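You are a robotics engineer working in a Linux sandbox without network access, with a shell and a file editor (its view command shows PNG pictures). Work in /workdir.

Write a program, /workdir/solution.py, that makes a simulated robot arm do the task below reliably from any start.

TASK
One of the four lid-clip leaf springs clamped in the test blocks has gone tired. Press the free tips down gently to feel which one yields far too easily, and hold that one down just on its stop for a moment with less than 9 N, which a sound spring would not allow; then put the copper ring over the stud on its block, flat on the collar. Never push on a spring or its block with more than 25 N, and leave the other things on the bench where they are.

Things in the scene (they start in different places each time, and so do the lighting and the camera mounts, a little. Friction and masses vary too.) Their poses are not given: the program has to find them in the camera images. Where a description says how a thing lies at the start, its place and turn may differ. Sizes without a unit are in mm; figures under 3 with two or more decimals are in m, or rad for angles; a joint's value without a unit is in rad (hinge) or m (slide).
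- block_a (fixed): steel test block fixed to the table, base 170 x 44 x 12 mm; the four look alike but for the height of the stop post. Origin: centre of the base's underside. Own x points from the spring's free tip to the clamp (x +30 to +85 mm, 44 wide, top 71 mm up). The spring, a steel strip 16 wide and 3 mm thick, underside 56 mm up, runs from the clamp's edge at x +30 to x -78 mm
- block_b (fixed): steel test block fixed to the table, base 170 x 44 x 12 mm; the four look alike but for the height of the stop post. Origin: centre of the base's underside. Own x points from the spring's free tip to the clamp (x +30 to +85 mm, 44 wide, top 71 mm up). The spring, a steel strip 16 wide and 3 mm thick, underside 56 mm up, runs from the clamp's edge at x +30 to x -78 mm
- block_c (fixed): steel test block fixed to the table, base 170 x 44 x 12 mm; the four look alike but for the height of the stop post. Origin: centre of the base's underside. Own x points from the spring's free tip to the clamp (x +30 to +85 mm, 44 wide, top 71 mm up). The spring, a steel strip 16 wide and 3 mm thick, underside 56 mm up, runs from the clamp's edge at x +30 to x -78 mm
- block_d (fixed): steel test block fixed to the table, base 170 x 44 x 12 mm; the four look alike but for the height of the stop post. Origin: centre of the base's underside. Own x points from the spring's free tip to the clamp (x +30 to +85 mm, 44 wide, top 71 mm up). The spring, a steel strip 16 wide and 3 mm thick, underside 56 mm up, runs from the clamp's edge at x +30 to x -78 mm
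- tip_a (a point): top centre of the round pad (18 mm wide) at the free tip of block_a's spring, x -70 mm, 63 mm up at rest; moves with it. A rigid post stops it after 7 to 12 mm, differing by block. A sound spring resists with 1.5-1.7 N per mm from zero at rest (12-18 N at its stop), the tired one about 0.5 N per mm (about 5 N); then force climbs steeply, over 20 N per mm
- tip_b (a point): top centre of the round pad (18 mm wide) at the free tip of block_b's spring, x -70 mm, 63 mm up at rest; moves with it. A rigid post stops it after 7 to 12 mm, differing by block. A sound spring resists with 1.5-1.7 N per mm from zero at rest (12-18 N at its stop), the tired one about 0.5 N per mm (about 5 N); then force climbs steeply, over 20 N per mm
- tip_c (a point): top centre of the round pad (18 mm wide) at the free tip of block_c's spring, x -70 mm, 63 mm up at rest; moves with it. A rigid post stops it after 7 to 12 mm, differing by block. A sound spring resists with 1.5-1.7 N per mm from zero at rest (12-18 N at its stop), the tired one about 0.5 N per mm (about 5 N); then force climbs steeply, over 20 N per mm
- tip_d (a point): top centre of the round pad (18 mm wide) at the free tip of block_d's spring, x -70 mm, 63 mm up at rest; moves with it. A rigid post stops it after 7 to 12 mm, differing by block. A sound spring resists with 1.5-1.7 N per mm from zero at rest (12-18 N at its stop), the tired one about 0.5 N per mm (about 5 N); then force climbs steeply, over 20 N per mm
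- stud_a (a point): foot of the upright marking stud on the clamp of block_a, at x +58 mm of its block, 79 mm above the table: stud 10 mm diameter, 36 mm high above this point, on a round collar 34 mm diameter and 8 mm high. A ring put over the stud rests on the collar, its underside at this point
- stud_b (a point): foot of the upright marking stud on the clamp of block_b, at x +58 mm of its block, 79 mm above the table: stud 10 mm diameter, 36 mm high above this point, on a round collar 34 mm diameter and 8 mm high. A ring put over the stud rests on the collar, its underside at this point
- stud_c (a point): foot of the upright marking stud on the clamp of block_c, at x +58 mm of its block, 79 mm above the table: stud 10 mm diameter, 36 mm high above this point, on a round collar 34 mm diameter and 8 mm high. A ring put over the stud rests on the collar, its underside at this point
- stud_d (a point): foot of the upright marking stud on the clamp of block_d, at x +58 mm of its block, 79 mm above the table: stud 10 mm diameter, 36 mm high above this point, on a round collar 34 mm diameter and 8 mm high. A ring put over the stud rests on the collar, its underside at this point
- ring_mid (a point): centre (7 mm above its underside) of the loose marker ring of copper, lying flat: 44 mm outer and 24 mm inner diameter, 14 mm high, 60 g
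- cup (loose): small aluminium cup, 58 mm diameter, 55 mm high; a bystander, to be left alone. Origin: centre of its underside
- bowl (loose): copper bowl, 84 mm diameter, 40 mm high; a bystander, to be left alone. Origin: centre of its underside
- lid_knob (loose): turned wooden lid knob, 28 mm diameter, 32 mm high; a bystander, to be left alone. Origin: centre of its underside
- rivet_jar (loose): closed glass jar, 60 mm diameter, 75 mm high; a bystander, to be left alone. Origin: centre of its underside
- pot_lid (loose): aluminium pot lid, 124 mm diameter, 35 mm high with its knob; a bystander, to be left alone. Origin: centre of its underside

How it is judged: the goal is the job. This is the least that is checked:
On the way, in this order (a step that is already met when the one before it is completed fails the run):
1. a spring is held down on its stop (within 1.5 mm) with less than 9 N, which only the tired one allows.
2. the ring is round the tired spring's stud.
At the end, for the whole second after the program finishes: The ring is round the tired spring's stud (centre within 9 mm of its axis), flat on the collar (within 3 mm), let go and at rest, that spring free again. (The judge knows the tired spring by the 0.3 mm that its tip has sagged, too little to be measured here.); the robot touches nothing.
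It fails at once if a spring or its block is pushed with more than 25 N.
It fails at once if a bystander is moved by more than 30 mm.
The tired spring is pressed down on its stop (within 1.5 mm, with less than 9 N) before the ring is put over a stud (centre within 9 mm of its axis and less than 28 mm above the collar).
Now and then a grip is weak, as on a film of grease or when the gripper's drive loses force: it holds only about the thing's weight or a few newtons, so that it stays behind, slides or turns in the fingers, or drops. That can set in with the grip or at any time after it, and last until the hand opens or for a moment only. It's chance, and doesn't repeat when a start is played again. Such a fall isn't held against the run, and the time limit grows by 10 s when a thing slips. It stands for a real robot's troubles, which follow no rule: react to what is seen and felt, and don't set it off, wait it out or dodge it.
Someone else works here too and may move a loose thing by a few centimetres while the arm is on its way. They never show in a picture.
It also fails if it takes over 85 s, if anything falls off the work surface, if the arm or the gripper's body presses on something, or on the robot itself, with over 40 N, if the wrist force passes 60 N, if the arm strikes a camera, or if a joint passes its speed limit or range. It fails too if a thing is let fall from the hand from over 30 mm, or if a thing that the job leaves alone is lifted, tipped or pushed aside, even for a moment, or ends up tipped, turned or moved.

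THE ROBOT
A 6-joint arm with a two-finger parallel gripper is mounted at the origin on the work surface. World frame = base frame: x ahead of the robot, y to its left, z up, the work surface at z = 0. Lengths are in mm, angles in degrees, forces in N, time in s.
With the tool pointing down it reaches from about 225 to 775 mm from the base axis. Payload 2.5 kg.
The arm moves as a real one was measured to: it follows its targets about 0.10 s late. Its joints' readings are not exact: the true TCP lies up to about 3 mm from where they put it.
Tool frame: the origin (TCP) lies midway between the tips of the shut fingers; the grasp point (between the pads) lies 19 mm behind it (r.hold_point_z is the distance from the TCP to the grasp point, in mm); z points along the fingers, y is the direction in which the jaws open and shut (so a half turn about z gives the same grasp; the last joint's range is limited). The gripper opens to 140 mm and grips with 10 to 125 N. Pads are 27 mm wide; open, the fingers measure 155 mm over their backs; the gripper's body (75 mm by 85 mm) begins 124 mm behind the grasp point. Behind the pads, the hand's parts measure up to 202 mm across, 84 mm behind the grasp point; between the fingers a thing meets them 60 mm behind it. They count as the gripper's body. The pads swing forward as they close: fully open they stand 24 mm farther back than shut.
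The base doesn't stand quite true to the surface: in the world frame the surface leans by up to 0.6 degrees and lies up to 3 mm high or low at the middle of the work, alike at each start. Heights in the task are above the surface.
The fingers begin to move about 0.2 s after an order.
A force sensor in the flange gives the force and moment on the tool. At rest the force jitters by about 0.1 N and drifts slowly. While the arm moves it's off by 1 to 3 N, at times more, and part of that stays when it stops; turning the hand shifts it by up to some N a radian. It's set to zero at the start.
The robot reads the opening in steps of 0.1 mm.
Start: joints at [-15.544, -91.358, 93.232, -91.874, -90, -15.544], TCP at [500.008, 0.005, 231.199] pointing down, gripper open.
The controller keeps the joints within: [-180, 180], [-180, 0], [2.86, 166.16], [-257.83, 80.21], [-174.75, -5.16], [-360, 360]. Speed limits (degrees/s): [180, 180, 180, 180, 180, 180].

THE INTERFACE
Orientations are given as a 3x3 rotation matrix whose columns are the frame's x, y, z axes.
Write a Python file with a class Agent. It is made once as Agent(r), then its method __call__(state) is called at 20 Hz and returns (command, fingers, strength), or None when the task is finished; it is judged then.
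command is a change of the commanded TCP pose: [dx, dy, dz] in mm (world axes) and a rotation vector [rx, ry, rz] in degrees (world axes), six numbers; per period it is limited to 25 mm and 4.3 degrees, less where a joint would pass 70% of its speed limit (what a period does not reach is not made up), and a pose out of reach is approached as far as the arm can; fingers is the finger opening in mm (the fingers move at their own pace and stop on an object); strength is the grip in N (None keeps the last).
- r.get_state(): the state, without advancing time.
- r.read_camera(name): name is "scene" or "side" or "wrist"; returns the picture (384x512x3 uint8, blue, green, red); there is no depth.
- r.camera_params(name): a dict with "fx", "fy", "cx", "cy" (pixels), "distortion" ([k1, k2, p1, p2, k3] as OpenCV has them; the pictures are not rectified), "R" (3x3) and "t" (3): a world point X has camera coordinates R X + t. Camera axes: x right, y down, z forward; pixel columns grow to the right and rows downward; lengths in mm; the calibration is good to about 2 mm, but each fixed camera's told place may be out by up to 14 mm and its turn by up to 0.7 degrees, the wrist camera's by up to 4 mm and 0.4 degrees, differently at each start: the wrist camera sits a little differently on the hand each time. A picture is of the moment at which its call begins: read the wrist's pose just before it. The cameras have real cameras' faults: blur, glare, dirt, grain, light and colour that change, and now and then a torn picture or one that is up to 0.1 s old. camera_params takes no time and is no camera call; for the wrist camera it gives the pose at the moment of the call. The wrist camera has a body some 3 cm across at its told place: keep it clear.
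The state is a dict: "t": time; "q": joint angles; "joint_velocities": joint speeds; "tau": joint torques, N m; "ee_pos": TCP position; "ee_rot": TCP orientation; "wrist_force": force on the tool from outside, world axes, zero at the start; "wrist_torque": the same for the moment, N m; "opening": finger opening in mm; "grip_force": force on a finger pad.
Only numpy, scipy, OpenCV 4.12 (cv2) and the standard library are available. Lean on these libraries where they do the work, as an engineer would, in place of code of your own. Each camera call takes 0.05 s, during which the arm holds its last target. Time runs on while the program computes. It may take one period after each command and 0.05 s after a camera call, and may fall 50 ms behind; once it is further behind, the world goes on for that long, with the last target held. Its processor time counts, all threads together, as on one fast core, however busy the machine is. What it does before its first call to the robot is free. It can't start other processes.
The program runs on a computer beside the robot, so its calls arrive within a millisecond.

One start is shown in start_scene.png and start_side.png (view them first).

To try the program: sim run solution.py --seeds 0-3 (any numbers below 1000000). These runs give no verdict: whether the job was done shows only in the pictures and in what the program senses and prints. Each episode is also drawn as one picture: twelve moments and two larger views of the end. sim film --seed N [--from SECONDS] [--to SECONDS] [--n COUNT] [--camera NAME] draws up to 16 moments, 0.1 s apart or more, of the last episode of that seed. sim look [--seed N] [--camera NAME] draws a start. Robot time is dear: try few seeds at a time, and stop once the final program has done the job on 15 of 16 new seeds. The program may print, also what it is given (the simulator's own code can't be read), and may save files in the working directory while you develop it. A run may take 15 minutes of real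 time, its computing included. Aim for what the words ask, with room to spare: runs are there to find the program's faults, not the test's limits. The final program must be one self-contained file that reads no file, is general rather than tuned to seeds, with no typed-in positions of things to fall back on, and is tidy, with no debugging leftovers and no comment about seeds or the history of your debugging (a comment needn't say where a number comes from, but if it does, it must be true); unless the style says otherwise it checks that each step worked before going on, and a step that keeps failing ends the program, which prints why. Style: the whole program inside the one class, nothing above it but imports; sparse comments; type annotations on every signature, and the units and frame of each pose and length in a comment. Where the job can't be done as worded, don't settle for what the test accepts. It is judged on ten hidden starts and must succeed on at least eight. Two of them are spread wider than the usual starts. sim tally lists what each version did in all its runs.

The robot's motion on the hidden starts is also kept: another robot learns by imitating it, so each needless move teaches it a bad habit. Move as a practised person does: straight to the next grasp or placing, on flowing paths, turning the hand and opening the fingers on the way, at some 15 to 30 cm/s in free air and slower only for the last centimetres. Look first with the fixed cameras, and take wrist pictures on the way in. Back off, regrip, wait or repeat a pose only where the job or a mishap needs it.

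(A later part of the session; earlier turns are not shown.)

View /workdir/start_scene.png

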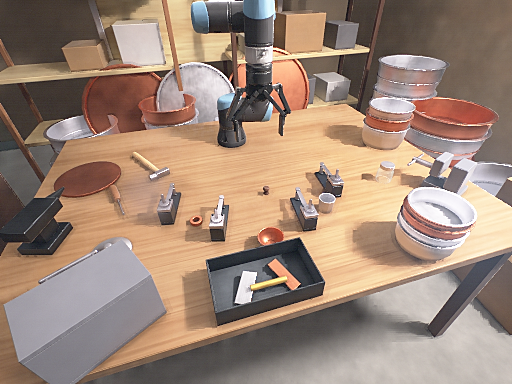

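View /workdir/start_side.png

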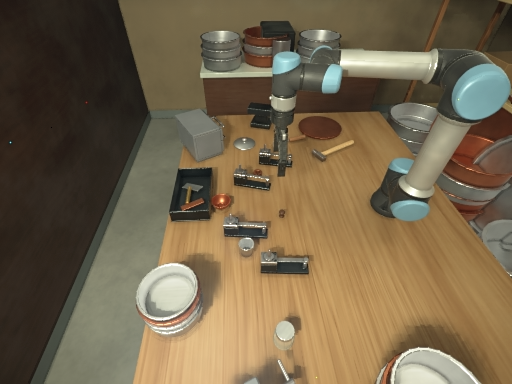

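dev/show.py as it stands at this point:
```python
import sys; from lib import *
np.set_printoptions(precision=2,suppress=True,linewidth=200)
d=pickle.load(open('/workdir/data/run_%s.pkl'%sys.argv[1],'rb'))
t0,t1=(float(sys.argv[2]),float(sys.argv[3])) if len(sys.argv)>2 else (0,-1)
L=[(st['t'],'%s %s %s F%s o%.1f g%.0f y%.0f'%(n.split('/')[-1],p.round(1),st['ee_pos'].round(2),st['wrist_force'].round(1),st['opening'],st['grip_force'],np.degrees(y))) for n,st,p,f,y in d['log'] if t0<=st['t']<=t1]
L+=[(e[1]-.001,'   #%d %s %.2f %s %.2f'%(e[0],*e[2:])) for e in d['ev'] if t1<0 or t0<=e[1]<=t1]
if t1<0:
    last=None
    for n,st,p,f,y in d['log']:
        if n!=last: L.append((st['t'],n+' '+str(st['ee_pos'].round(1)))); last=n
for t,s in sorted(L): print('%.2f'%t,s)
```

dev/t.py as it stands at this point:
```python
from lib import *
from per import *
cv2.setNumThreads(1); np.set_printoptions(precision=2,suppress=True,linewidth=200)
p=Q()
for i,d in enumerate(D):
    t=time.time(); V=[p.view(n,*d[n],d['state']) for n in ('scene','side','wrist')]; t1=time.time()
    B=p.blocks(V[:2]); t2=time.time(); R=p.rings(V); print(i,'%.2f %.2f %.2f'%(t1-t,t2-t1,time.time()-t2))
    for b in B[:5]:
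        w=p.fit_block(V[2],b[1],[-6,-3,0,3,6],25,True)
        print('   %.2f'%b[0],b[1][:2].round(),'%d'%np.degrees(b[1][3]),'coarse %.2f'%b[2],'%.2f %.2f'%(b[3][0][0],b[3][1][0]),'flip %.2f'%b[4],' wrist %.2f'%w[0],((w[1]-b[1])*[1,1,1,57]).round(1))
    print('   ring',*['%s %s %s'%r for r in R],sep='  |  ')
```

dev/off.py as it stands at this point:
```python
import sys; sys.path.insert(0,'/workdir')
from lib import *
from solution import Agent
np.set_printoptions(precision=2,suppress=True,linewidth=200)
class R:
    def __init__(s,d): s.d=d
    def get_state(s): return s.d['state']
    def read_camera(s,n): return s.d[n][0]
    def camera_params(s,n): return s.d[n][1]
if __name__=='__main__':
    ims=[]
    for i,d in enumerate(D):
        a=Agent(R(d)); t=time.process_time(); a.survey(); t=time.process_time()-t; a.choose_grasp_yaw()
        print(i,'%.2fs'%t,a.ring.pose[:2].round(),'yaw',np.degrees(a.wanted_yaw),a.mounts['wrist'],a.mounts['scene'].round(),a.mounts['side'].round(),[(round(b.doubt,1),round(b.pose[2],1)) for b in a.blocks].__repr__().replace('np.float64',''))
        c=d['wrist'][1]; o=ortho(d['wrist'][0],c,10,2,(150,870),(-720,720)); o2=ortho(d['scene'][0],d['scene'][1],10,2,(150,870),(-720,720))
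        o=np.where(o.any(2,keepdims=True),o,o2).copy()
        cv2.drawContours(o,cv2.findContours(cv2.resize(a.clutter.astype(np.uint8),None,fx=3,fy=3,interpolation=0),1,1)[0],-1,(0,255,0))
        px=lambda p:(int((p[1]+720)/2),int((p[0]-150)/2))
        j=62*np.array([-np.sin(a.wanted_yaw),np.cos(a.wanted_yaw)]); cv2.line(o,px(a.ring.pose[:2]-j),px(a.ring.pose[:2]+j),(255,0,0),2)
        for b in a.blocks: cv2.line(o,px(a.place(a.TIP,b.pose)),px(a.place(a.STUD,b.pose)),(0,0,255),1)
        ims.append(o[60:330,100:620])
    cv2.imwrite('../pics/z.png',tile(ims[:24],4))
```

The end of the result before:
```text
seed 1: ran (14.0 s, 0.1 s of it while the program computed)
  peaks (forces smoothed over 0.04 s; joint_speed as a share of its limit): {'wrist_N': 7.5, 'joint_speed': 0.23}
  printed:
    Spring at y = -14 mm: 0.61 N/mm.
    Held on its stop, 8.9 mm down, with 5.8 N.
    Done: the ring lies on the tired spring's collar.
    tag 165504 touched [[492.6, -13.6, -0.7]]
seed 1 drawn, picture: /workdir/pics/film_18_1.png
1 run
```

```bash
cd /workdir/dev; python3 show.py 165504 0 20 | cut -c1-125
```

View /workdir/pics/film_18_1.png

```text
0.00 travel [498.6  -2.5 224.5] [500.01   0.01 231.2 ] F[0. 0. 0.] o140.0 g0 y0
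0.10    #2 block 0.60 [498.07 277.71  -1.67   0.31] 8.35
0.10    #2 block 0.91 [ 631.86 -167.68   -2.     -0.03] 2.45
0.10    #2 block 1.17 [ 490.31 -238.53   -1.14   -0.01] 2.86
0.10    #2 block 1.38 [562.39 -10.59  -1.99   0.04] 1.40
0.30    #3 block 1.40 [562.37 -10.58  -2.02   0.04] 1.30
0.30 travel [496.1  -7.  210.8] [499.99  -0.18 230.82] F[0.3 0.8 1.9] o140.0 g0 y0
0.40 travel [494.8  -9.2 200.3] [498.86  -2.34 225.09] F[0.6 1.2 3.4] o140.0 g0 y0
0.45 travel [493.9 -10.8 189.8] [498.    -4.75 218.32] F[-0.2  0.3  2.3] o140.0 g0 y0
0.50 travel [493.  -12.3 174.1] [496.35  -7.31 208.31] F[-0.2  0.8  0.7] o130.2 g0 y0
0.55    #4 block 1.33 [562.34 -10.59  -1.96   0.04] 1.22
0.55 travel [492.6 -13.  157.3] [495.11  -9.4  197.55] F[0.3 1.2 2.1] o117.6 g0 y0
0.65 travel [492.5 -13.2 146.1] [493.06 -11.86 176.77] F[-0.3  0.4  0.8] o92.8 g0 y0
0.70 travel [492.5 -13.3 134.9] [493.42 -12.68 166.97] F[ 0.5 -0.2  0. ] o80.2 g0 y0
0.75 travel [492.4 -13.4 118.1] [493.01 -13.03 155.1 ] F[ 0.3  0.7 -1.9] o67.7 g0 y0
0.80    #5 block 1.33 [562.36 -10.61  -2.04   0.04] 1.11
0.80 travel [492.4 -13.4 103. ] [492.88 -13.25 143.22] F[-0.4 -0.4  1.6] o55.2 g0 y0
0.90 travel [492.4 -13.4  95.2] [492.1  -13.26 121.08] F[-0.4  0.7  1.2] o30.2 g0 y0
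0.95 travel [492.4 -13.5  88.9] [492.74 -13.49 111.95] F[0.5 0.3 0.3] o17.7 g0 y0
1.00 travel [492.4 -13.5  81.2] [492.46 -13.44 102.24] F[-0.  -0.2 -0. ] o5.2 g0 y0
1.05    #6 block 1.13 [562.59 -10.67  -2.66   0.04] 0.94
1.05 travel [492.6 -13.5  76.4] [492.33 -13.43  94.2 ] F[-0.6 -0.2  0.6] o0.1 g0 y0
1.15 travel [492.6 -13.5  74.8] [492.07 -13.37  82.77] F[-0.6  0.1 -0.7] o0.0 g0 y0
1.20 travel [492.6 -13.6  73.7] [492.4  -13.47  79.43] F[ 0.1  0.3 -0.3] o0.0 g0 y0
1.25 test_spring [492.6 -13.6  73. ] [492.43 -13.49  76.64] F[ 0.2  0.2 -0.2] o0.0 g0 y0
1.30 test_spring [492.6 -13.6  72.3] [492.51 -13.52  74.87] F[-0.   0.1  0.5] o0.0 g0 y0
1.35 test_spring [492.6 -13.6  71.6] [492.52 -13.53  73.69] F[ 0.1 -0.   0.3] o0.0 g0 y0
1.40 test_spring [492.6 -13.6  70.9] [492.57 -13.54  72.87] F[0.2 0.1 0.5] o0.0 g0 y0
1.45 test_spring [492.6 -13.6  70.2] [492.6  -13.55  72.14] F[0.4 0.3 0.2] o0.0 g0 y0
1.50 test_spring [492.6 -13.6  69.5] [492.61 -13.55  71.44] F[ 0.  -0.1  0.3] o0.0 g0 y0
1.55 test_spring [492.6 -13.6  68.8] [492.62 -13.55  70.75] F[0.3 0.2 0.5] o0.0 g0 y0
1.60 test_spring [492.6 -13.6  68.1] [492.62 -13.55  70.05] F[-0.   0.4 -0. ] o0.0 g0 y0
1.65 test_spring [492.6 -13.6  67.4] [492.62 -13.55  69.35] F[0.  0.6 0.3] o0.0 g0 y0
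1.70 test_spring [492.6 -13.6  66.7] [492.63 -13.55  68.65] F[0.  0.  0.1] o0.0 g0 y0
1.75 test_spring [492.6 -13.6  66. ] [492.62 -13.55  67.95] F[-0.   0.2  0.2] o0.0 g0 y0
1.80 test_spring [492.6 -13.6  65.3] [492.62 -13.55  67.25] F[-0.2  0.3  0.5] o0.0 g0 y0
1.85 test_spring [492.6 -13.6  64.6] [492.62 -13.55  66.55] F[0.  0.3 0.7] o0.0 g0 y0
1.90 test_spring [492.6 -13.6  63.9] [492.62 -13.55  65.85] F[0.2 0.1 0.4] o0.0 g0 y0
1.95 test_spring [492.6 -13.6  63.2] [492.62 -13.55  65.16] F[0.4 0.3 0.2] o0.0 g0 y0
2.00 test_spring [492.6 -13.6  62.5] [492.63 -13.55  64.46] F[0.1 0.2 0.4] o0.0 g0 y0
2.05 test_spring [492.6 -13.6  61.8] [492.63 -13.56  63.76] F[0.1 0.4 0.5] o0.0 g0 y0
2.10 test_spring [492.6 -13.6  61.1] [492.63 -13.55  63.05] F[0.1 0.2 0.3] o0.0 g0 y0
2.15 test_spring [492.6 -13.6  60.4] [492.63 -13.55  62.36] F[-0.3  0.4  0.4] o0.0 g0 y0
2.20 test_spring [492.6 -13.6  59.7] [492.61 -13.56  61.67] F[-0.4  0.2  0.6] o0.0 g0 y0
2.25 test_spring [492.6 -13.6  59. ] [492.6  -13.57  60.98] F[-0.5  0.3  1.2] o0.0 g1 y0
2.30 test_spring [492.6 -13.6  58.7] [492.59 -13.57  60.29] F[-0.7  0.5  1.7] o0.0 g1 y0
2.35 test_spring [492.6 -13.6  58.4] [492.57 -13.57  59.62] F[-1.1  0.3  2. ] o0.0 g1 y0
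2.40 test_spring [492.6 -13.6  58.1] [492.57 -13.58  59.11] F[-1.3  0.2  2.5] o0.0 g1 y0
2.45 test_spring [492.6 -13.6  57.8] [492.58 -13.58  58.75] F[-1.5  0.4  2.5] o0.0 g1 y0
2.50 test_spring [492.6 -13.6  57.5] [492.57 -13.58  58.43] F[-1.6  0.5  2.7] o0.0 g1 y0
2.55 hold_on_stop [492.6 -13.6  57.4] [492.57 -13.58  58.13] F[-1.8  0.5  2.7] o0.0 g1 y0
2.60 hold_on_stop [492.6 -13.6  57.3] [492.57 -13.59  57.85] F[-1.9  0.5  2.8] o0.0 g1 y0
2.65 hold_on_stop [492.6 -13.6  57.2] [492.58 -13.59  57.64] F[-1.9  0.6  3.2] o0.0 g2 y0
2.70 hold_on_stop [492.6 -13.6  57. ] [492.58 -13.58  57.48] F[-2.   0.4  3.2] o0.0 g2 y0
2.75 hold_on_stop [492.6 -13.6  56.9] [492.58 -13.59  57.35] F[-1.8  0.4  3.2] o0.0 g2 y0
2.80 hold_on_stop [492.6 -13.6  56.8] [492.58 -13.59  57.23] F[-2.1  0.5  3.3] o0.0 g2 y0
2.85 hold_on_stop [492.6 -13.6  56.7] [492.58 -13.59  57.11] F[-1.9  0.5  3.4] o0.0 g2 y0
2.90 hold_on_stop [492.6 -13.6  56.5] [492.59 -13.59  56.99] F[-2.2  0.5  3.2] o0.0 g2 y0
2.95 hold_on_stop [492.6 -13.6  56.4] [492.59 -13.6   56.87] F[-2.2  0.5  3.4] o0.0 g2 y0
3.00 hold_on_stop [492.6 -13.6  56.3] [492.59 -13.6   56.74] F[-2.5  0.5  3.7] o0.0 g2 y0
3.05 hold_on_stop [492.6 -13.6  56.2] [492.59 -13.6   56.63] F[-2.2  0.4  3.6] o0.0 g2 y0
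3.10 hold_on_stop [492.6 -13.6  56.1] [492.59 -13.59  56.5 ] F[-2.4  0.5  3.8] o0.0 g2 y0
3.15 hold_on_stop [492.6 -13.6  55.9] [492.59 -13.6   56.39] F[-2.1  0.5  3.9] o0.0 g2 y0
3.20 hold_on_stop [492.6 -13.6  55.8] [492.6  -13.6   56.28] F[-2.1  0.6  3.8] o0.0 g2 y0
3.25 hold_on_stop [492.6 -13.6  55.7] [492.59 -13.6   56.16] F[-2.   0.6  3.8] o0.0 g2 y0
3.30 hold_on_stop [492.6 -13.6  55.6] [492.6  -13.6   56.06] F[-2.5  0.3  4. ] o0.0 g2 y0
3.35 hold_on_stop [492.6 -13.6  55.5] [492.6  -13.6   55.95] F[-2.4  0.2  4.2] o0.0 g2 y0
3.40 hold_on_stop [492.6 -13.6  55.4] [492.61 -13.61  55.85] F[-2.3  0.5  4.4] o0.0 g2 y0
3.45 hold_on_stop [492.6 -13.6  55.3] [492.61 -13.6   55.74] F[-2.4  0.7  4.2] o0.0 g2 y0
3.50 hold_on_stop [492.6 -13.6  55.2] [492.61 -13.6   55.64] F[-2.3  0.7  4.2] o0.0 g2 y0
3.55 hold_on_stop [492.6 -13.6  55.1] [492.61 -13.61  55.54] F[-2.1  0.8  4.3] o0.0 g2 y0
3.60 hold_on_stop [492.6 -13.6  55. ] [492.61 -13.6   55.44] F[-2.2  0.6  4.1] o0.0 g2 y0
3.65 hold_on_stop [492.6 -13.6  54.9] [492.62 -13.6   55.35] F[-2.3  0.6  4.2] o0.0 g2 y0
3.70 hold_on_stop [492.6 -13.6  54.8] [492.62 -13.6   55.25] F[-2.2  0.5  4.3] o0.0 g2 y0
3.75 hold_on_stop [492.6 -13.6  54.7] [492.62 -13.6   55.14] F[-2.   0.6  4.3] o0.0 g2 y0
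3.80 hold_on_stop [492.6 -13.6  54.6] [492.63 -13.61  55.04] F[-2.1  0.7  4.4] o0.0 g2 y0
3.85 hold_on_stop [492.6 -13.6  54.5] [492.63 -13.61  54.95] F[-2.2  0.8  4.4] o0.0 g2 y0
3.90 hold_on_stop [492.6 -13.6  54.4] [492.63 -13.6   54.85] F[-2.5  0.8  4.6] o0.0 g2 y0
3.95 hold_on_stop [492.6 -13.6  54.3] [492.63 -13.61  54.75] F[-2.3  0.6  4.5] o0.0 g2 y0
4.00 hold_on_stop [492.6 -13.6  54.2] [492.64 -13.61  54.66] F[-2.4  0.8  4.6] o0.0 g2 y0
4.05 hold_on_stop [492.6 -13.6  54.1] [492.64 -13.61  54.57] F[-2.5  0.8  4.7] o0.0 g2 y0
4.10 hold_on_stop [492.6 -13.6  54. ] [492.64 -13.61  54.47] F[-2.5  0.7  4.5] o0.0 g2 y0
4.15 hold_on_stop [492.6 -13.6  53.9] [492.65 -13.61  54.39] F[-2.3  0.7  4.8] o0.0 g2 y0
4.20 hold_on_stop [492.6 -13.6  53.8] [492.65 -13.61  54.29] F[-2.4  0.6  4.8] o0.0 g2 y0
4.25 hold_on_stop [492.6 -13.6  53.7] [492.65 -13.61  54.21] F[-2.4  0.6  4.7] o0.0 g2 y0
4.30 hold_on_stop [492.6 -13.6  53.7] [492.65 -13.62  54.12] F[-2.5  0.8  4.9] o0.0 g2 y0
4.35 hold_on_stop [492.6 -13.6  53.6] [492.66 -13.62  54.03] F[-2.6  0.8  5.1] o0.0 g2 y0
4.40 hold_on_stop [492.6 -13.6  53.5] [492.66 -13.62  53.95] F[-2.5  0.7  5.1] o0.0 g3 y0
4.45 hold_on_stop [492.6 -13.6  53.4] [492.66 -13.62  53.87] F[-2.6  0.6  5. ] o0.0 g3 y0
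4.50 hold_on_stop [492.6 -13.6  53.6] [492.67 -13.62  53.8 ] F[-2.9  0.8  6.5] o0.0 g3 y0
4.55 hold_on_stop [492.6 -13.6  53.6] [492.68 -13.63  53.78] F[-3.4  0.8  7. ] o0.0 g4 y0
4.60 hold_on_stop [492.6 -13.6  53.6] [492.68 -13.63  53.81] F[-3.   0.7  6.1] o0.0 g3 y0
4.65 hold_on_stop [492.6 -13.6  53.6] [492.67 -13.62  53.82] F[-2.9  0.5  5.8] o0.0 g3 y0
4.70 hold_on_stop [492.6 -13.6  53.5] [492.67 -13.62  53.82] F[-3.1  0.6  5.7] o0.0 g3 y0
4.75 hold_on_stop [492.6 -13.6  53.5] [492.67 -13.61  53.82] F[-2.8  0.8  5.8] o0.0 g3 y0
4.80 hold_on_stop [492.6 -13.6  53.5] [492.67 -13.62  53.82] F[-2.8  0.9  5.9] o0.0 g3 y0
4.85 hold_on_stop [492.6 -13.6  53.5] [492.68 -13.62  53.81] F[-2.9  0.7  5.9] o0.0 g3 y0
4.90 hold_on_stop [492.6 -13.6  53.5] [492.67 -13.62  53.81] F[-3.1  0.7  6.2] o0.0 g3 y0
4.95 hold_on_stop [492.6 -13.6  53.5] [492.67 -13.62  53.81] F[-3.1  0.6  6.3] o0.0 g3 y0
5.00 hold_on_stop [492.6 -13.6  53.5] [492.68 -13.62  53.81] F[-3.2  0.5  6.3] o0.0 g3 y0
5.05 hold_on_stop [492.6 -13.6  53.5] [492.67 -13.62  53.8 ] F[-3.2  0.7  6.4] o0.0 g3 y0
5.10 hold_on_stop [492.6 -13.6  53.5] [492.68 -13.62  53.8 ] F[-3.2  0.9  6.1] o0.0 g3 y0
5.15 hold_on_stop [492.6 -13.6  53.5] [492.68 -13.63  53.8 ] F[-3.2  0.7  6.5] o0.0 g3 y0
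5.20 rise [492.6 -13.6  56.8] [492.67 -13.63  53.79] F[-3.2  0.8  6.3] o0.0 g3 y0
5.25 rise [492.6 -13.6  61.8] [492.6  -13.6   53.94] F[-2.1  0.6  3.6] o0.0 g2 y0
5.30 rise [492.6 -13.6  66.8] [492.53 -13.58  55.45] F[-1.1 -0.2  2.6] o0.0 g2 y0
5.35 travel [494.  -11.3  73.6] [492.48 -13.56  58.77] F[-0.6 -0.7  0.8] o0.0 g1 y0
5.40 travel [496.9  -6.6  80.4] [492.57 -13.34  63.24] F[-0.6 -1.  -1.2] o0.0 g0 y0
5.45 travel [500.5  -0.9  86. ] [493.31 -12.18  68.86] F[-0.4 -1.1 -1. ] o0.0 g0 y0
5.50 travel [504.7   6.   90.5] [495.3   -9.24  75.26] F[-0.7 -1.4  0. ] o0.0 g0 y0
5.55 travel [509.6  13.9  94. ] [498.31  -4.7   81.45] F[ 0.4 -1.   0.8] o0.0 g0 y0
5.60 travel [515.   22.7  96.5] [502.06   1.19  86.71] F[-0.6  0.2 -0.1] o9.9 g0 y0
5.65 travel [520.9  32.2  98.3] [506.45   8.22  91.01] F[ 0.3 -0.4 -0.5] o22.3 g0 y0
5.70 travel [527.1  42.3  99.5] [511.43  16.25  94.33] F[-0.8 -0.9 -0.2] o34.8 g0 y0
5.75 travel [533.5  52.7 100.2] [516.91  25.14  96.76] F[-0.1  1.1 -0.1] o47.3 g0 y0
5.80 travel [540.1  63.4 100.7] [522.8   34.69  98.49] F[ 0.1 -0.3  0. ] o59.9 g0 y0
5.85 travel [546.8  74.2 101. ] [529.01  44.77  99.64] F[-0.3 -0.3  0.1] o67.6 g0 y0
5.90 travel [553.6  85.2 101.1] [535.43  55.21 100.38] F[-0.9  0.4 -0.1] o68.0 g0 y0
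5.95 travel [560.4  96.2 101.2] [542.    65.9  100.83] F[-1.1  0.1 -0.6] o68.0 g0 y0
6.00 travel [567.2 107.2 101.3] [548.68  76.75 101.1 ] F[-1.1 -1.2  0.6] o68.0 g0 y0
6.05 travel [577.4 123.8 101.3] [555.42  87.69 101.25] F[ 0.5 -0.9  1. ] o68.0 g0 y0
6.10    #7 fit 1.36 [-1.41  3.64 -0.  ] 75.00
6.10    #7 ring 1.36 [622.26 200.09   0.     0.  ] 9.30
6.10 travel [587.3 140.6 101.3] [562.39  98.97 101.34] F[-1.4 -1.1  0.1] o68.0 g0 y0
6.20 travel [593.6 151.3 101.1] [575.49 120.45 101.34] F[-1.8 -1.3  0.5] o68.0 g0 y0
6.25 travel [599.2 160.8 100.8] [581.7  130.76 101.32] F[-0.2  0.6  0.7] o68.0 g0 y0
6.30 travel [606.4 173.1  99.6] [588.59 142.29 101.34] F[ 0.9  0.5 -0.5] o68.0 g0 y0
6.35    #8 fit 1.49 [-0.25  1.54 -0.  ] 75.00
6.35    #8 ring 1.49 [622.13 200.9    0.     0.  ] 6.42
6.35 travel [612.  183.   96.4] [594.9  153.06 101.08] F[-1.  -0.6 -0.3] o68.0 g0 y0
6.45 travel [614.7 187.8  92. ] [604.87 170.48  99.67] F[ 0.1 -0.8  0.3] o68.0 g0 y0
6.50 travel [616.9 191.7  86.4] [608.82 177.02  98.05] F[ 0.6 -0.2  0.5] o68.0 g0 y0
6.55 travel [619.4 196.1  76.4] [612.4 183.3  94.9] F[0.3 1.8 1.4] o68.0 g0 y0
6.60    #9 fit 1.57 [-0.19  0.62 -0.  ] 75.00
6.60    #9 ring 1.57 [622.   201.31   0.     0.  ] 3.76
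6.60 travel [620.8 198.9  63. ] [615.26 188.32  90.14] F[-0.   0.4  1.2] o68.0 g0 y0
6.70 travel [621.3 199.9  54. ] [618.65 195.08  77.79] F[-1.4 -1.4  2.2] o68.0 g0 y0
6.75 travel [621.6 200.5  45.8] [620.3  197.2   70.64] F[0.9 0.4 1.8] o68.0 g0 y0
6.80 travel [621.8 201.   35. ] [620.96 198.82  61.31] F[-0.3  1.1 -1.5] o68.0 g0 y0
6.85    #10 fit 1.44 [ 0.02 -0.3  -0.  ] 75.00
6.85    #10 ring 1.44 [622.01 201.09   0.     0.  ] 1.91
6.85 travel [622.  201.1  23. ] [621.34 199.84  52.16] F[-0.   0.9 -0.2] o68.0 g0 y0
6.95 travel [622.  201.1  17. ] [621.4  200.81  36.73] F[-1.2  0.5  1.4] o68.0 g0 y0
7.00 travel [622.  201.1  12.3] [622.13 201.04  30.04] F[0.2 0.  0.6] o68.0 g0 y0
7.05 travel [622.  201.1   6.8] [621.95 201.06  22.47] F[ 0.7  0.1 -1.3] o68.0 g0 y0
7.10    #11 fit 1.37 [ 0.58 -0.44 -0.  ] 75.00
7.10    #11 ring 1.37 [622.39 200.8    0.     0.  ] 1.14
7.10 travel [622.3 200.9   3.6] [621.83 201.05  16.26] F[-0.5  0.5  0.1] o68.0 g0 y0
7.20 travel [622.3 200.9   2.6] [621.7  201.01   7.83] F[-0.5  0.2 -0.5] o68.0 g0 y0
7.25 travel [622.3 200.8   1.9] [622.07 200.92   5.59] F[-0.1  0.  -0.2] o68.0 g0 y0
7.30 pick_ring [622.3 200.8   1.9] [622.11 200.87   3.69] F[-0.2 -0.3 -0.6] o68.0 g0 y0
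7.35 pick_ring [622.3 200.8   1.9] [622.17 200.83   2.56] F[-0.4 -0.2  0. ] o68.0 g0 y0
7.40 pick_ring [622.3 200.8   1.9] [622.22 200.82   2.06] F[ 0.1 -0.1  0.2] o68.0 g0 y0
7.45 pick_ring [622.3 200.8   1.9] [622.28 200.82   1.93] F[0.1 0.  0.3] o68.0 g0 y0
7.50 pick_ring [622.3 200.8   1.9] [622.32 200.82   1.92] F[-0.1  0.2  0.5] o68.0 g0 y0
7.55 pick_ring [622.3 200.8   1.9] [622.34 200.83   1.93] F[-0.1  0.1  0.2] o58.0 g0 y0
7.60 pick_ring [622.3 200.8   1.9] [622.34 200.83   1.93] F[-0.1  0.2  0.3] o45.7 g0 y0
7.65 pick_ring [622.3 200.8   1.9] [622.46 200.83   2.1 ] F[ 0.1 -0.1  1.4] o43.3 g12 y0
7.70 travel [622.3 200.8   5.2] [622.45 200.84   2.08] F[ 0.1 -0.1  1.6] o43.3 g12 y0
7.75 travel [622.3 200.7  11.7] [622.35 200.82   2.21] F[-0.  -0.4 -0.8] o43.3 g12 y0
7.80 travel [622.3 200.4  21.4] [622.04 200.75   3.58] F[-0.4 -0.1 -1.5] o43.3 g12 y0
7.85 travel [622.3 200.1  31.9] [621.84 200.65   7.66] F[-0.6  0.8 -2.9] o43.3 g12 y0
7.90 travel [622.3 199.7  42.4] [621.83 200.49  14.78] F[-0.3  0.2 -1.9] o43.3 g12 y0
7.95 travel [622.3 199.   52.9] [622.02 200.26  24.09] F[ 1.2  0.4 -0.6] o43.3 g12 y0
8.00 travel [622.3 198.2  63.4] [622.22 199.93  34.34] F[-0.5  0.8 -0.4] o43.3 g12 y0
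8.05 travel [622.3 196.9  73.9] [622.33 199.44  44.84] F[-0.8  1.3 -1.7] o43.3 g12 y0
8.10 travel [622.3 195.3  84.4] [622.38 198.73  55.37] F[-0.7  0.6 -0.4] o43.3 g12 y0
8.15 travel [622.3 192.9  94.9] [622.39 197.75  65.9 ] F[ 0.6 -0.3 -0.7] o43.3 g12 y0
8.20 travel [622.3 189.7 104.3] [622.39 196.37  76.41] F[ 0.1  1.8 -1.6] o43.3 g12 y0
8.25 travel [622.2 185.3 112.4] [622.39 194.46  86.87] F[-1.   0.9 -0.6] o43.3 g12 y0
8.30 travel [622.2 179.7 119.1] [622.43 191.82  96.85] F[-0.6  1.8  0.6] o43.3 g12 y0
8.35 travel [622.1 172.8 124.6] [622.44 188.24 105.83] F[-0.7  1.1 -0.1] o43.3 g12 y0
8.40 travel [622.  164.6 128.9] [622.41 183.53 113.55] F[0.7 1.  0.4] o43.3 g12 y0
8.45 travel [622.  155.2 132.3] [622.35 177.59 120.01] F[ 0.8  1.3 -0.4] o43.3 g12 y0
8.50 travel [621.9 144.8 134.7] [622.27 170.37 125.26] F[ 0.3  1.1 -0.4] o43.3 g12 y0
8.55 travel [621.8 133.5 136.4] [622.19 161.91 129.4 ] F[-0.3  1.7 -0. ] o43.3 g12 y0
8.60 travel [621.7 121.7 137.6] [622.1  152.32 132.57] F[-0.5  2.2 -0.9] o43.3 g12 y0
8.65 travel [621.6 109.4 138.3] [621.95 141.75 134.82] F[-0.4  1.  -0.4] o43.3 g12 y0
8.70 travel [621.4  96.8 138.7] [621.89 130.42 136.49] F[ 0.2  0.6 -1. ] o43.3 g12 y0
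8.75 travel [621.3  77.6 139.1] [621.79 118.5  137.59] F[ 0.6  0.6 -0.4] o43.3 g12 y0
8.80    #12 held 1.46 [0.69 0.17 4.38] 0.02
8.80 travel [621.   58.2 139.3] [621.71 105.84 138.31] F[ 0.3  1.9 -0.7] o43.3 g12 y0
8.90 travel [620.8  46.1 139.3] [621.45  81.1  138.97] F[-0.5  2.4 -1.7] o43.3 g12 y0
8.95 travel [620.6  35.3 139.2] [621.26  69.42 139.14] F[-0.5  1.  -1.1] o43.3 g12 y0
9.00 travel [620.3  21.4 139. ] [621.05  56.15 139.18] F[-0.1 -1.1 -1.2] o43.3 g12 y0
9.05    #13 held 1.44 [0.78 0.2  4.38] 0.01
9.05 travel [620.1  10.6 138.3] [620.83  43.9  139.16] F[ 1.1  0.8 -1.1] o43.3 g12 y0
9.15 travel [620.    5.3 137.3] [620.46  24.19 138.92] F[0.3 1.  0.1] o43.3 g12 y0
9.20 travel [619.9   1.2 136. ] [620.33  17.06 138.61] F[0.6 0.2 0.4] o43.3 g12 y0
9.25 travel [619.9  -3.6 133.6] [620.19  10.18 137.9 ] F[ 0.6 -0.3 -0. ] o43.3 g12 y0
9.30    #14 held 1.47 [0.82 0.23 4.38] 0.02
9.30 travel [619.8  -6.3 130.6] [620.08   4.75 136.79] F[ 0.5  0.7 -0.1] o43.3 g12 y0
9.40 travel [619.8  -7.2 128.7] [619.81  -2.54 133.87] F[-0.2  0.4 -0.8] o43.3 g12 y0
9.45 travel [619.7  -7.7 126.6] [619.83  -4.58 132.23] F[-0.1  0.2 -0.3] o43.3 g12 y0
9.50 travel [619.7  -8.1 125.2] [619.77  -6.18 130.2 ] F[ 0.1 -0.1 -0.7] o43.3 g12 y0
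9.55 lower [619.7  -8.1 123.5] [619.72  -7.17 128.13] F[ 0.3  0.5 -0.4] o43.3 g12 y0
9.60 lower [619.7  -8.1 122.2] [619.72  -7.74 126.37] F[ 0.1  0.5 -0.2] o43.3 g12 y0
9.65 lower [619.7  -8.1 121.2] [619.69  -7.98 124.69] F[ 0.3 -0.1 -0.4] o43.3 g12 y0
9.70 lower [619.7  -8.1 120.5] [619.66  -8.06 123.2 ] F[ 0.4  0.2 -0.3] o43.3 g12 y0
9.75 lower [619.7  -8.1 119.9] [619.65  -8.06 121.99] F[ 0.   0.3 -0. ] o43.3 g12 y0
9.80 lower [619.7  -8.1 119.2] [619.65  -8.07 121.05] F[-0.3 -0.1  0.1] o43.3 g12 y0
9.85 lower [619.7  -8.1 118.6] [619.66  -8.07 120.31] F[-0.2  0.1 -0.2] o43.3 g12 y0
9.90 lower [619.7  -8.1 117.9] [619.67  -8.07 119.63] F[-0.2  0.1 -0.6] o43.3 g12 y0
9.95 lower [619.7  -8.1 117.3] [619.68  -8.07 118.98] F[-0.3  0.1 -0.7] o43.3 g12 y0
10.00 lower [619.7  -8.1 116.6] [619.68  -8.06 118.33] F[ 0.1  0.2 -0.7] o43.3 g12 y0
10.05 lower [619.7  -8.1 116. ] [619.68  -8.07 117.67] F[ 0.3  0.3 -0.1] o43.3 g12 y0
10.10 lower [619.7  -8.1 115.3] [619.69  -8.06 117.03] F[ 0.3  0.1 -0.6] o43.3 g12 y0
10.15 lower [619.7  -8.1 114.7] [619.68  -8.06 116.37] F[ 0.3  0.1 -0.1] o43.3 g12 y0
10.20 lower [619.7  -8.1 114. ] [619.69  -8.06 115.74] F[ 0.5  0.1 -0.1] o43.3 g12 y0
10.25 lower [619.7  -8.1 113.4] [619.68  -8.06 115.08] F[ 0.3 -0.  -0.4] o43.3 g12 y0
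10.30 lower [619.7  -8.1 112.7] [619.68  -8.06 114.43] F[ 0.5 -0.1 -0.5] o43.3 g12 y0
10.35 lower [619.7  -8.1 112. ] [619.69  -8.06 113.79] F[ 0.2 -0.1 -0.2] o43.3 g12 y0
10.40 lower [619.7  -8.1 111.1] [619.69  -8.06 113.13] F[ 0.4  0.2 -0.4] o43.3 g12 y0
10.45 lower [619.7  -8.1 110. ] [619.69  -8.07 112.44] F[0.3 0.3 0.1] o43.3 g12 y0
10.50 lower [619.7  -8.1 108.6] [619.7   -8.07 111.66] F[ 0.5  0.3 -0.2] o43.3 g12 y0
10.55 lower [619.7  -8.1 106.9] [619.71  -8.07 110.71] F[ 0.2  0.1 -0.5] o43.3 g12 y0
10.60 lower [619.7  -8.1 104.7] [619.73  -8.07 109.53] F[ 0.8  0.2 -0.4] o43.3 g12 y0
10.65 lower [619.7  -8.1 102.5] [619.74  -8.08 108.03] F[ 0.3  0.1 -0.4] o43.3 g12 y0
10.70 lower [619.7  -8.1 100.2] [619.74  -8.08 106.2 ] F[ 0.1  0.  -0. ] o43.3 g12 y0
10.75 lower [619.7  -8.1  98. ] [619.69  -8.06 104.05] F[ 0.2  0.3 -0.7] o43.3 g12 y0
10.80 lower [619.7  -8.1  95.7] [619.69  -8.07 101.86] F[-0.2  0.5 -0.4] o43.3 g12 y0
10.85 lower [619.7  -8.1  93.5] [619.69  -8.07  99.63] F[-0.2  0.8 -0. ] o43.3 g12 y0
10.90 lower [619.7  -8.1  91.2] [619.69  -8.06  97.37] F[ 0.3  0.4 -0. ] o43.3 g12 y0
10.95 lower [619.7  -8.1  89. ] [619.69  -8.07  95.13] F[ 0.3  0.6 -0.1] o43.3 g12 y0
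11.00 lower [619.7  -8.1  87.3] [619.69  -8.07  92.87] F[ 0.2 -0.3 -0.3] o43.3 g12 y0
11.05 lower [619.7  -8.1  86.3] [619.68  -8.07  90.66] F[-0.2  0.3 -0.2] o43.3 g12 y0
11.10 lower [619.7  -8.1  85.6] [619.69  -8.07  88.75] F[-0.1  0.2 -0.6] o43.3 g12 y0
11.15 lower [619.7  -8.1  85. ] [619.62  -8.06  87.22] F[ 0.3  0.  -1.2] o43.3 g12 y0
11.20 lower [619.7  -8.1  84.6] [619.62  -8.06  86.18] F[ 0.1  0.1 -0.4] o43.3 g12 y0
11.25 lower [619.7  -8.1  84.2] [619.63  -8.05  85.44] F[ 0.2  0.  -0.5] o43.3 g12 y0
11.30 lower [619.7  -8.1  83.8] [619.65  -8.06  84.89] F[-0.1  0.1 -0.7] o43.3 g12 y0
11.35 lower [619.7  -8.1  83.4] [619.66  -8.07  84.45] F[ 0.3  0.2 -0.6] o43.3 g12 y0
11.40 lower [619.7  -8.1  83. ] [619.67  -8.07  84.04] F[ 0.4 -0.  -0.5] o43.3 g12 y0
11.45 lower [619.7  -8.1  82.6] [619.67  -8.07  83.63] F[ 0.3 -0.1 -0.5] o43.3 g12 y0
11.50 lower [619.7  -8.1  82.2] [619.68  -8.07  83.24] F[ 0.2 -0.1 -0.5] o43.3 g12 y0
11.55 lower [619.7  -8.1  81.8] [619.68  -8.06  82.84] F[ 0.3 -0.  -0.2] o43.3 g12 y0
11.60 lower [619.7  -8.1  81.4] [619.68  -8.07  82.44] F[ 0.1  0.2 -0.4] o43.3 g12 y0
11.65 lower [619.7  -8.1  82.2] [619.78  -8.09  82.19] F[-0.7  0.1  5. ] o43.3 g12 y0
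11.70 let_go [619.7  -8.1  82.2] [619.95  -8.13  82.16] F[-1.1  0.1  6.5] o43.3 g12 y0
11.75 let_go [619.7  -8.1  82.2] [619.93  -8.12  82.27] F[0.6 0.1 1.6] o43.3 g12 y0
11.80 let_go [619.7  -8.1  82.2] [619.86  -8.11  82.3 ] F[ 0.3 -0.1  0.8] o43.3 g12 y0
11.85 let_go [619.7  -8.1  82.2] [619.84  -8.11  82.3 ] F[ 0.3 -0.2  0.9] o43.3 g12 y0
11.90 let_go [619.7  -8.1  82.2] [619.82  -8.11  82.3 ] F[0.3 0.  0.9] o43.3 g12 y0
11.95 let_go [619.7  -8.1  85.4] [619.75  -8.08  82.24] F[ 0.  -0.2  0.2] o53.3 g0 y0
12.00 let_go [619.7  -8.1  91.9] [619.64  -8.05  82.34] F[ 0.5 -0.5 -1. ] o65.5 g0 y0
12.05 let_go [619.7  -8.1 101.7] [619.47  -8.02  83.86] F[ 0.5 -0.2 -1.6] o68.0 g0 y0
12.10 let_go [619.7  -8.1 110.6] [619.34  -8.    88.  ] F[ 1.   0.7 -3.1] o68.0 g0 y0
12.15 let_go [619.7  -8.1 118.1] [619.37  -8.    95.08] F[ 0.3  0.3 -1.5] o68.0 g0 y0
12.20 let_go [619.7  -8.1 124.3] [619.63  -8.07 103.68] F[0.  0.7 0.8] o68.0 g0 y0
12.25 let_go [619.7  -8.1 129.2] [619.85  -8.1  111.98] F[0.  0.6 0.6] o68.0 g0 y0
12.30 let_go [619.7  -8.1 133. ] [619.94  -8.12 119.19] F[0.7 0.1 1.2] o68.0 g0 y0
12.35 let_go [619.7  -8.1 135.7] [619.96  -8.12 125.11] F[ 0.6 -0.1  0.1] o68.0 g0 y0
12.40 let_go [619.7  -8.1 137.6] [619.94  -8.12 129.8 ] F[ 0.3 -0.3  1. ] o68.0 g0 y0
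12.45 let_go [619.7  -8.1 138.8] [619.92  -8.11 133.38] F[0.2 0.2 0.8] o68.0 g0 y0
12.50 let_go [619.7  -8.1 138.8] [619.88  -8.1  135.96] F[-0.2  0.4  0.9] o68.0 g0 y0
12.55 let_go [619.7  -8.1 138.8] [619.87  -8.11 137.7 ] F[0.4 0.3 1. ] o68.0 g0 y0
12.60 let_go [619.7  -8.1 138.8] [619.86  -8.11 138.55] F[0.  0.4 0.6] o68.0 g0 y0
12.65    #15 collar 1.59 [562.59 -10.67  -2.66   0.04] 1.00
12.65    #15 fit 1.59 [-0.65  0.43  0.  ] 12.00
12.65  [619.7  -8.1 138.8] [619.81  -8.09 138.8 ] F[0.1 0.5 0.3] o68.0 g0 y0
```

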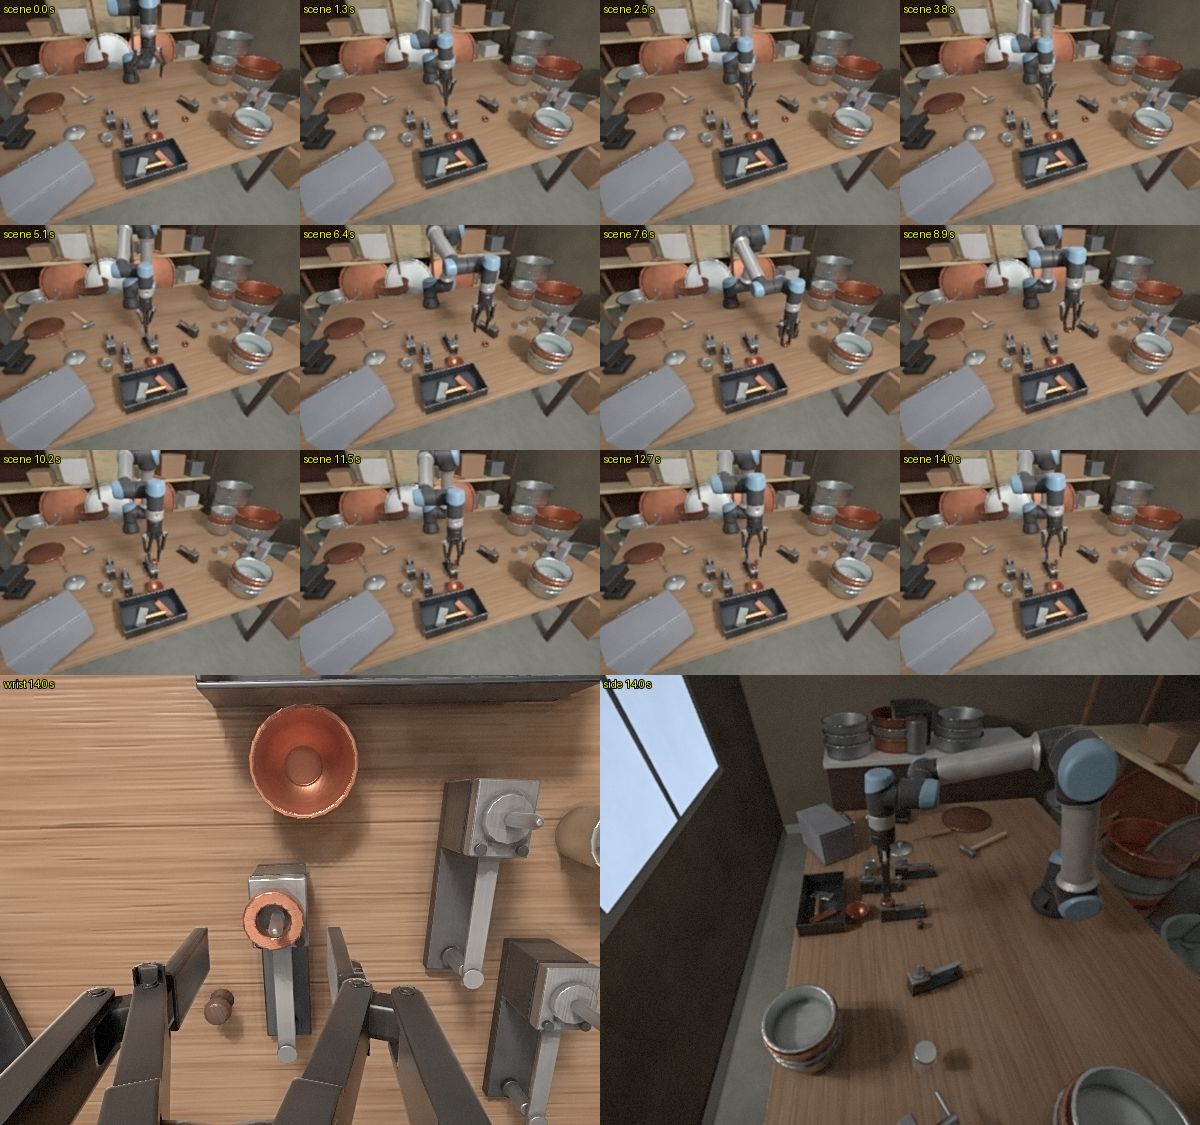

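```bash
cd /workdir/dev; cat > t.py <<'E'
from off import *
RIMS=dict(cup=(28.5,55),bowl=(41.5,40),knob=(13.5,23),jar=(30,74),lid=(62,4))
ims=[]
for i,d in enumerate(D):
    a=Agent(R(d)); a.survey(); views=[a.look(n) for n in a.mounts]; out=[]
    o=ortho(d['wrist'][0],d['wrist'][1],10,2,(150,870),(-720,720)); o2=ortho(d['scene'][0],d['scene'][1],10,2,(150,870),(-720,720)); o=np.where(o.any(2,keepdims=True),o,o2).copy()
    px=lambda p:(int((p[1]+720)/2),int((p[0]-150)/2))
    for name,(r,h) in RIMS.items():
        hits=[]
        for k,v in enumerate(views):
            for x in range(400,800,70):
                for y in range(-560,600,70):
                    c=np.array([x,y,h],float)
                    if (np.abs(a.pixels(v,c)-v.K[:2,2])-v.K[:2,2]).max()>30: continue
                    sc,sh=a.search(v,a.edge_probes(v,a.circle(r,c,32)),36); hits.append([*(c+sh)[:2],k,sc])
        hits=np.array(hits); ok=np.linalg.norm(hits[:,:2]-a.ring.pose[:2],axis=1)>r+18
        for b in a.blocks: ok&=a.off_rectangle(hits[:,:2]-b.pose[:2],b.pose[3],-85,85,22)>r*.7
        hits=hits[ok]
        tg=np.linalg.norm(hits[:,None,:2]-hits[:,:2],axis=2)<20
        per=np.array([(tg*(hits[:,2]==k)*hits[:,3]).max(1) for k in range(3)]).T
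        sup=(per-.5).clip(0).sum(1)+.01*hits[:,3]; j=sup.argmax(); s2=sup[np.linalg.norm(hits[:,:2]-hits[j,:2],axis=1)>50].max()
        out.append('%s %.2f/%.2f %s'%(name,sup[j],s2,per[j].round(1))); cv2.circle(o,px(hits[j]),int(r/2),(0,255,0))
    print(i,*out,sep=' | '); ims.append(o[60:330,100:620])
cv2.imwrite('../pics/z.png',tile(ims,4))
E
python3 t.py
```

View /workdir/pics/z.png

```text
0 | cup 3.95/1.91 [2.1 1.9 1.4] | bowl 2.42/0.88 [1.3 1.8 0.8] | knob 1.59/0.85 [0.9 1.2 0.9] | jar 2.23/2.01 [2.1 1.1 0. ] | lid 2.68/0.51 [1.7 2.  0. ]
1 | cup 2.72/1.48 [2.3 1.3 0.6] | bowl 2.31/0.65 [1.9 1.4 0. ] | knob 1.12/0.93 [1.1 0.  1. ] | jar 1.79/1.24 [1.4 1.4 0. ] | lid 2.98/0.74 [2.3 1.7 0. ]
2 | cup 3.98/1.75 [2.3 1.8 1.3] | bowl 2.16/0.92 [1.5 1.6 0.5] | knob 1.69/0.86 [1.  1.3 0.9] | jar 2.04/1.81 [1.6 1.5 0. ] | lid 3.08/0.63 [2. 2. 0.]
3 | cup 3.59/3.34 [2.4 2.2 0. ] | bowl 1.48/0.65 [1.1 1.3 0. ] | knob 1.08/1.04 [1.2 0.9 0.5] | jar 2.93/2.66 [2.1 1.7 0.6] | lid 2.87/0.61 [2.  1.8 0. ]
4 | cup 3.36/1.79 [2.1 1.7 1. ] | bowl 2.09/0.74 [1.5 1.4 0.6] | knob 1.07/1.07 [0.  1.6 0. ] | jar 2.21/2.17 [0.9 1.9 0.9] | lid 2.60/0.65 [2.  1.6 0. ]
5 | cup 3.26/1.37 [2.3 1.9 0. ] | bowl 2.09/0.97 [1.4 1.7 0.5] | knob 0.99/0.88 [0.  0.9 1.1] | jar 2.00/1.79 [1.6 1.3 0. ] | lid 3.12/0.68 [2.2 1.9 0. ]
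6 | cup 2.73/1.61 [1.5 2.2 0.5] | bowl 2.54/1.07 [1.8 1.7 0. ] | knob 1.29/1.12 [1.1 1.1 0. ] | jar 2.41/1.47 [1.9 1.4 0. ] | lid 2.92/0.71 [1.9 2.  0. ]
7 | cup 2.97/2.10 [2.2 1.5 0.7] | bowl 2.28/0.89 [1.5 1.7 0. ] | knob 1.12/0.68 [0.  1.2 0.9] | jar 2.64/2.04 [2.4 1.3 0. ] | lid 2.71/0.62 [1.7 2.  0. ]
8 | cup 3.75/3.25 [2.7 1.9 0.6] | bowl 2.19/0.76 [1.5 1.5 0.7] | knob 1.22/1.12 [1.3 0.9 0. ] | jar 3.06/1.38 [1.9 2.1 0.5] | lid 2.21/0.44 [1.5 1.7 0. ]
9 | cup 3.48/1.37 [2.3 1.5 1.1] | bowl 2.01/0.88 [1.5 1.5 0.6] | knob 1.44/1.10 [1.3 0.  1.1] | jar 2.13/1.73 [2.6 0.  0.2] | lid 1.80/0.81 [1.4 1.4 0. ]
10 | cup 3.04/2.03 [2. 2. 0.] | bowl 2.33/0.76 [1.6 1.7 0.2] | knob 1.81/0.76 [0.9 1.5 0.9] | jar 2.06/1.66 [1.8 1.2 0. ] | lid 2.04/0.89 [1.7 1.3 0. ]
11 | cup 3.10/1.67 [2.3 1.7 0.6] | bowl 2.28/0.65 [1.5 1.8 0. ] | knob 1.05/1.02 [1.3 0.8 0. ] | jar 2.15/1.60 [1.8 1.4 0. ] | lid 2.69/0.76 [1.6 2.1 0. ]
12 | cup 4.40/2.58 [2.4 2.  1.4] | bowl 2.37/1.09 [1.6 1.6 0.7] | knob 1.53/0.98 [1.  1.1 0.9] | jar 1.64/0.85 [0.  2.1 0. ] | lid 0.87/0.70 [1.4 0.  0. ]
13 | cup 3.25/3.19 [2.  2.2 0. ] | bowl 2.55/1.05 [1.7 1.9 0.4] | knob 2.12/0.75 [1.1 1.7 0.8] | jar 1.90/1.79 [1.5 1.4 0. ] | lid 2.56/0.56 [1.7 1.8 0. ]
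14 | cup 3.09/1.61 [2.1 2.  0. ] | bowl 1.61/0.81 [1.3 1.3 0. ] | knob 1.23/1.13 [0.  1.2 1. ] | jar 1.85/1.42 [1.5 1.3 0. ] | lid 3.15/0.54 [2.  2.1 0. ]
15 | cup 3.38/3.21 [2.2 2.1 0. ] | bowl 2.37/1.17 [1.7 1.4 0.7] | knob 1.20/0.86 [0.8 1.3 0.6] | jar 2.34/1.24 [1.9 1.4 0. ] | lid 2.97/1.30 [2.  1.9 0. ]
```

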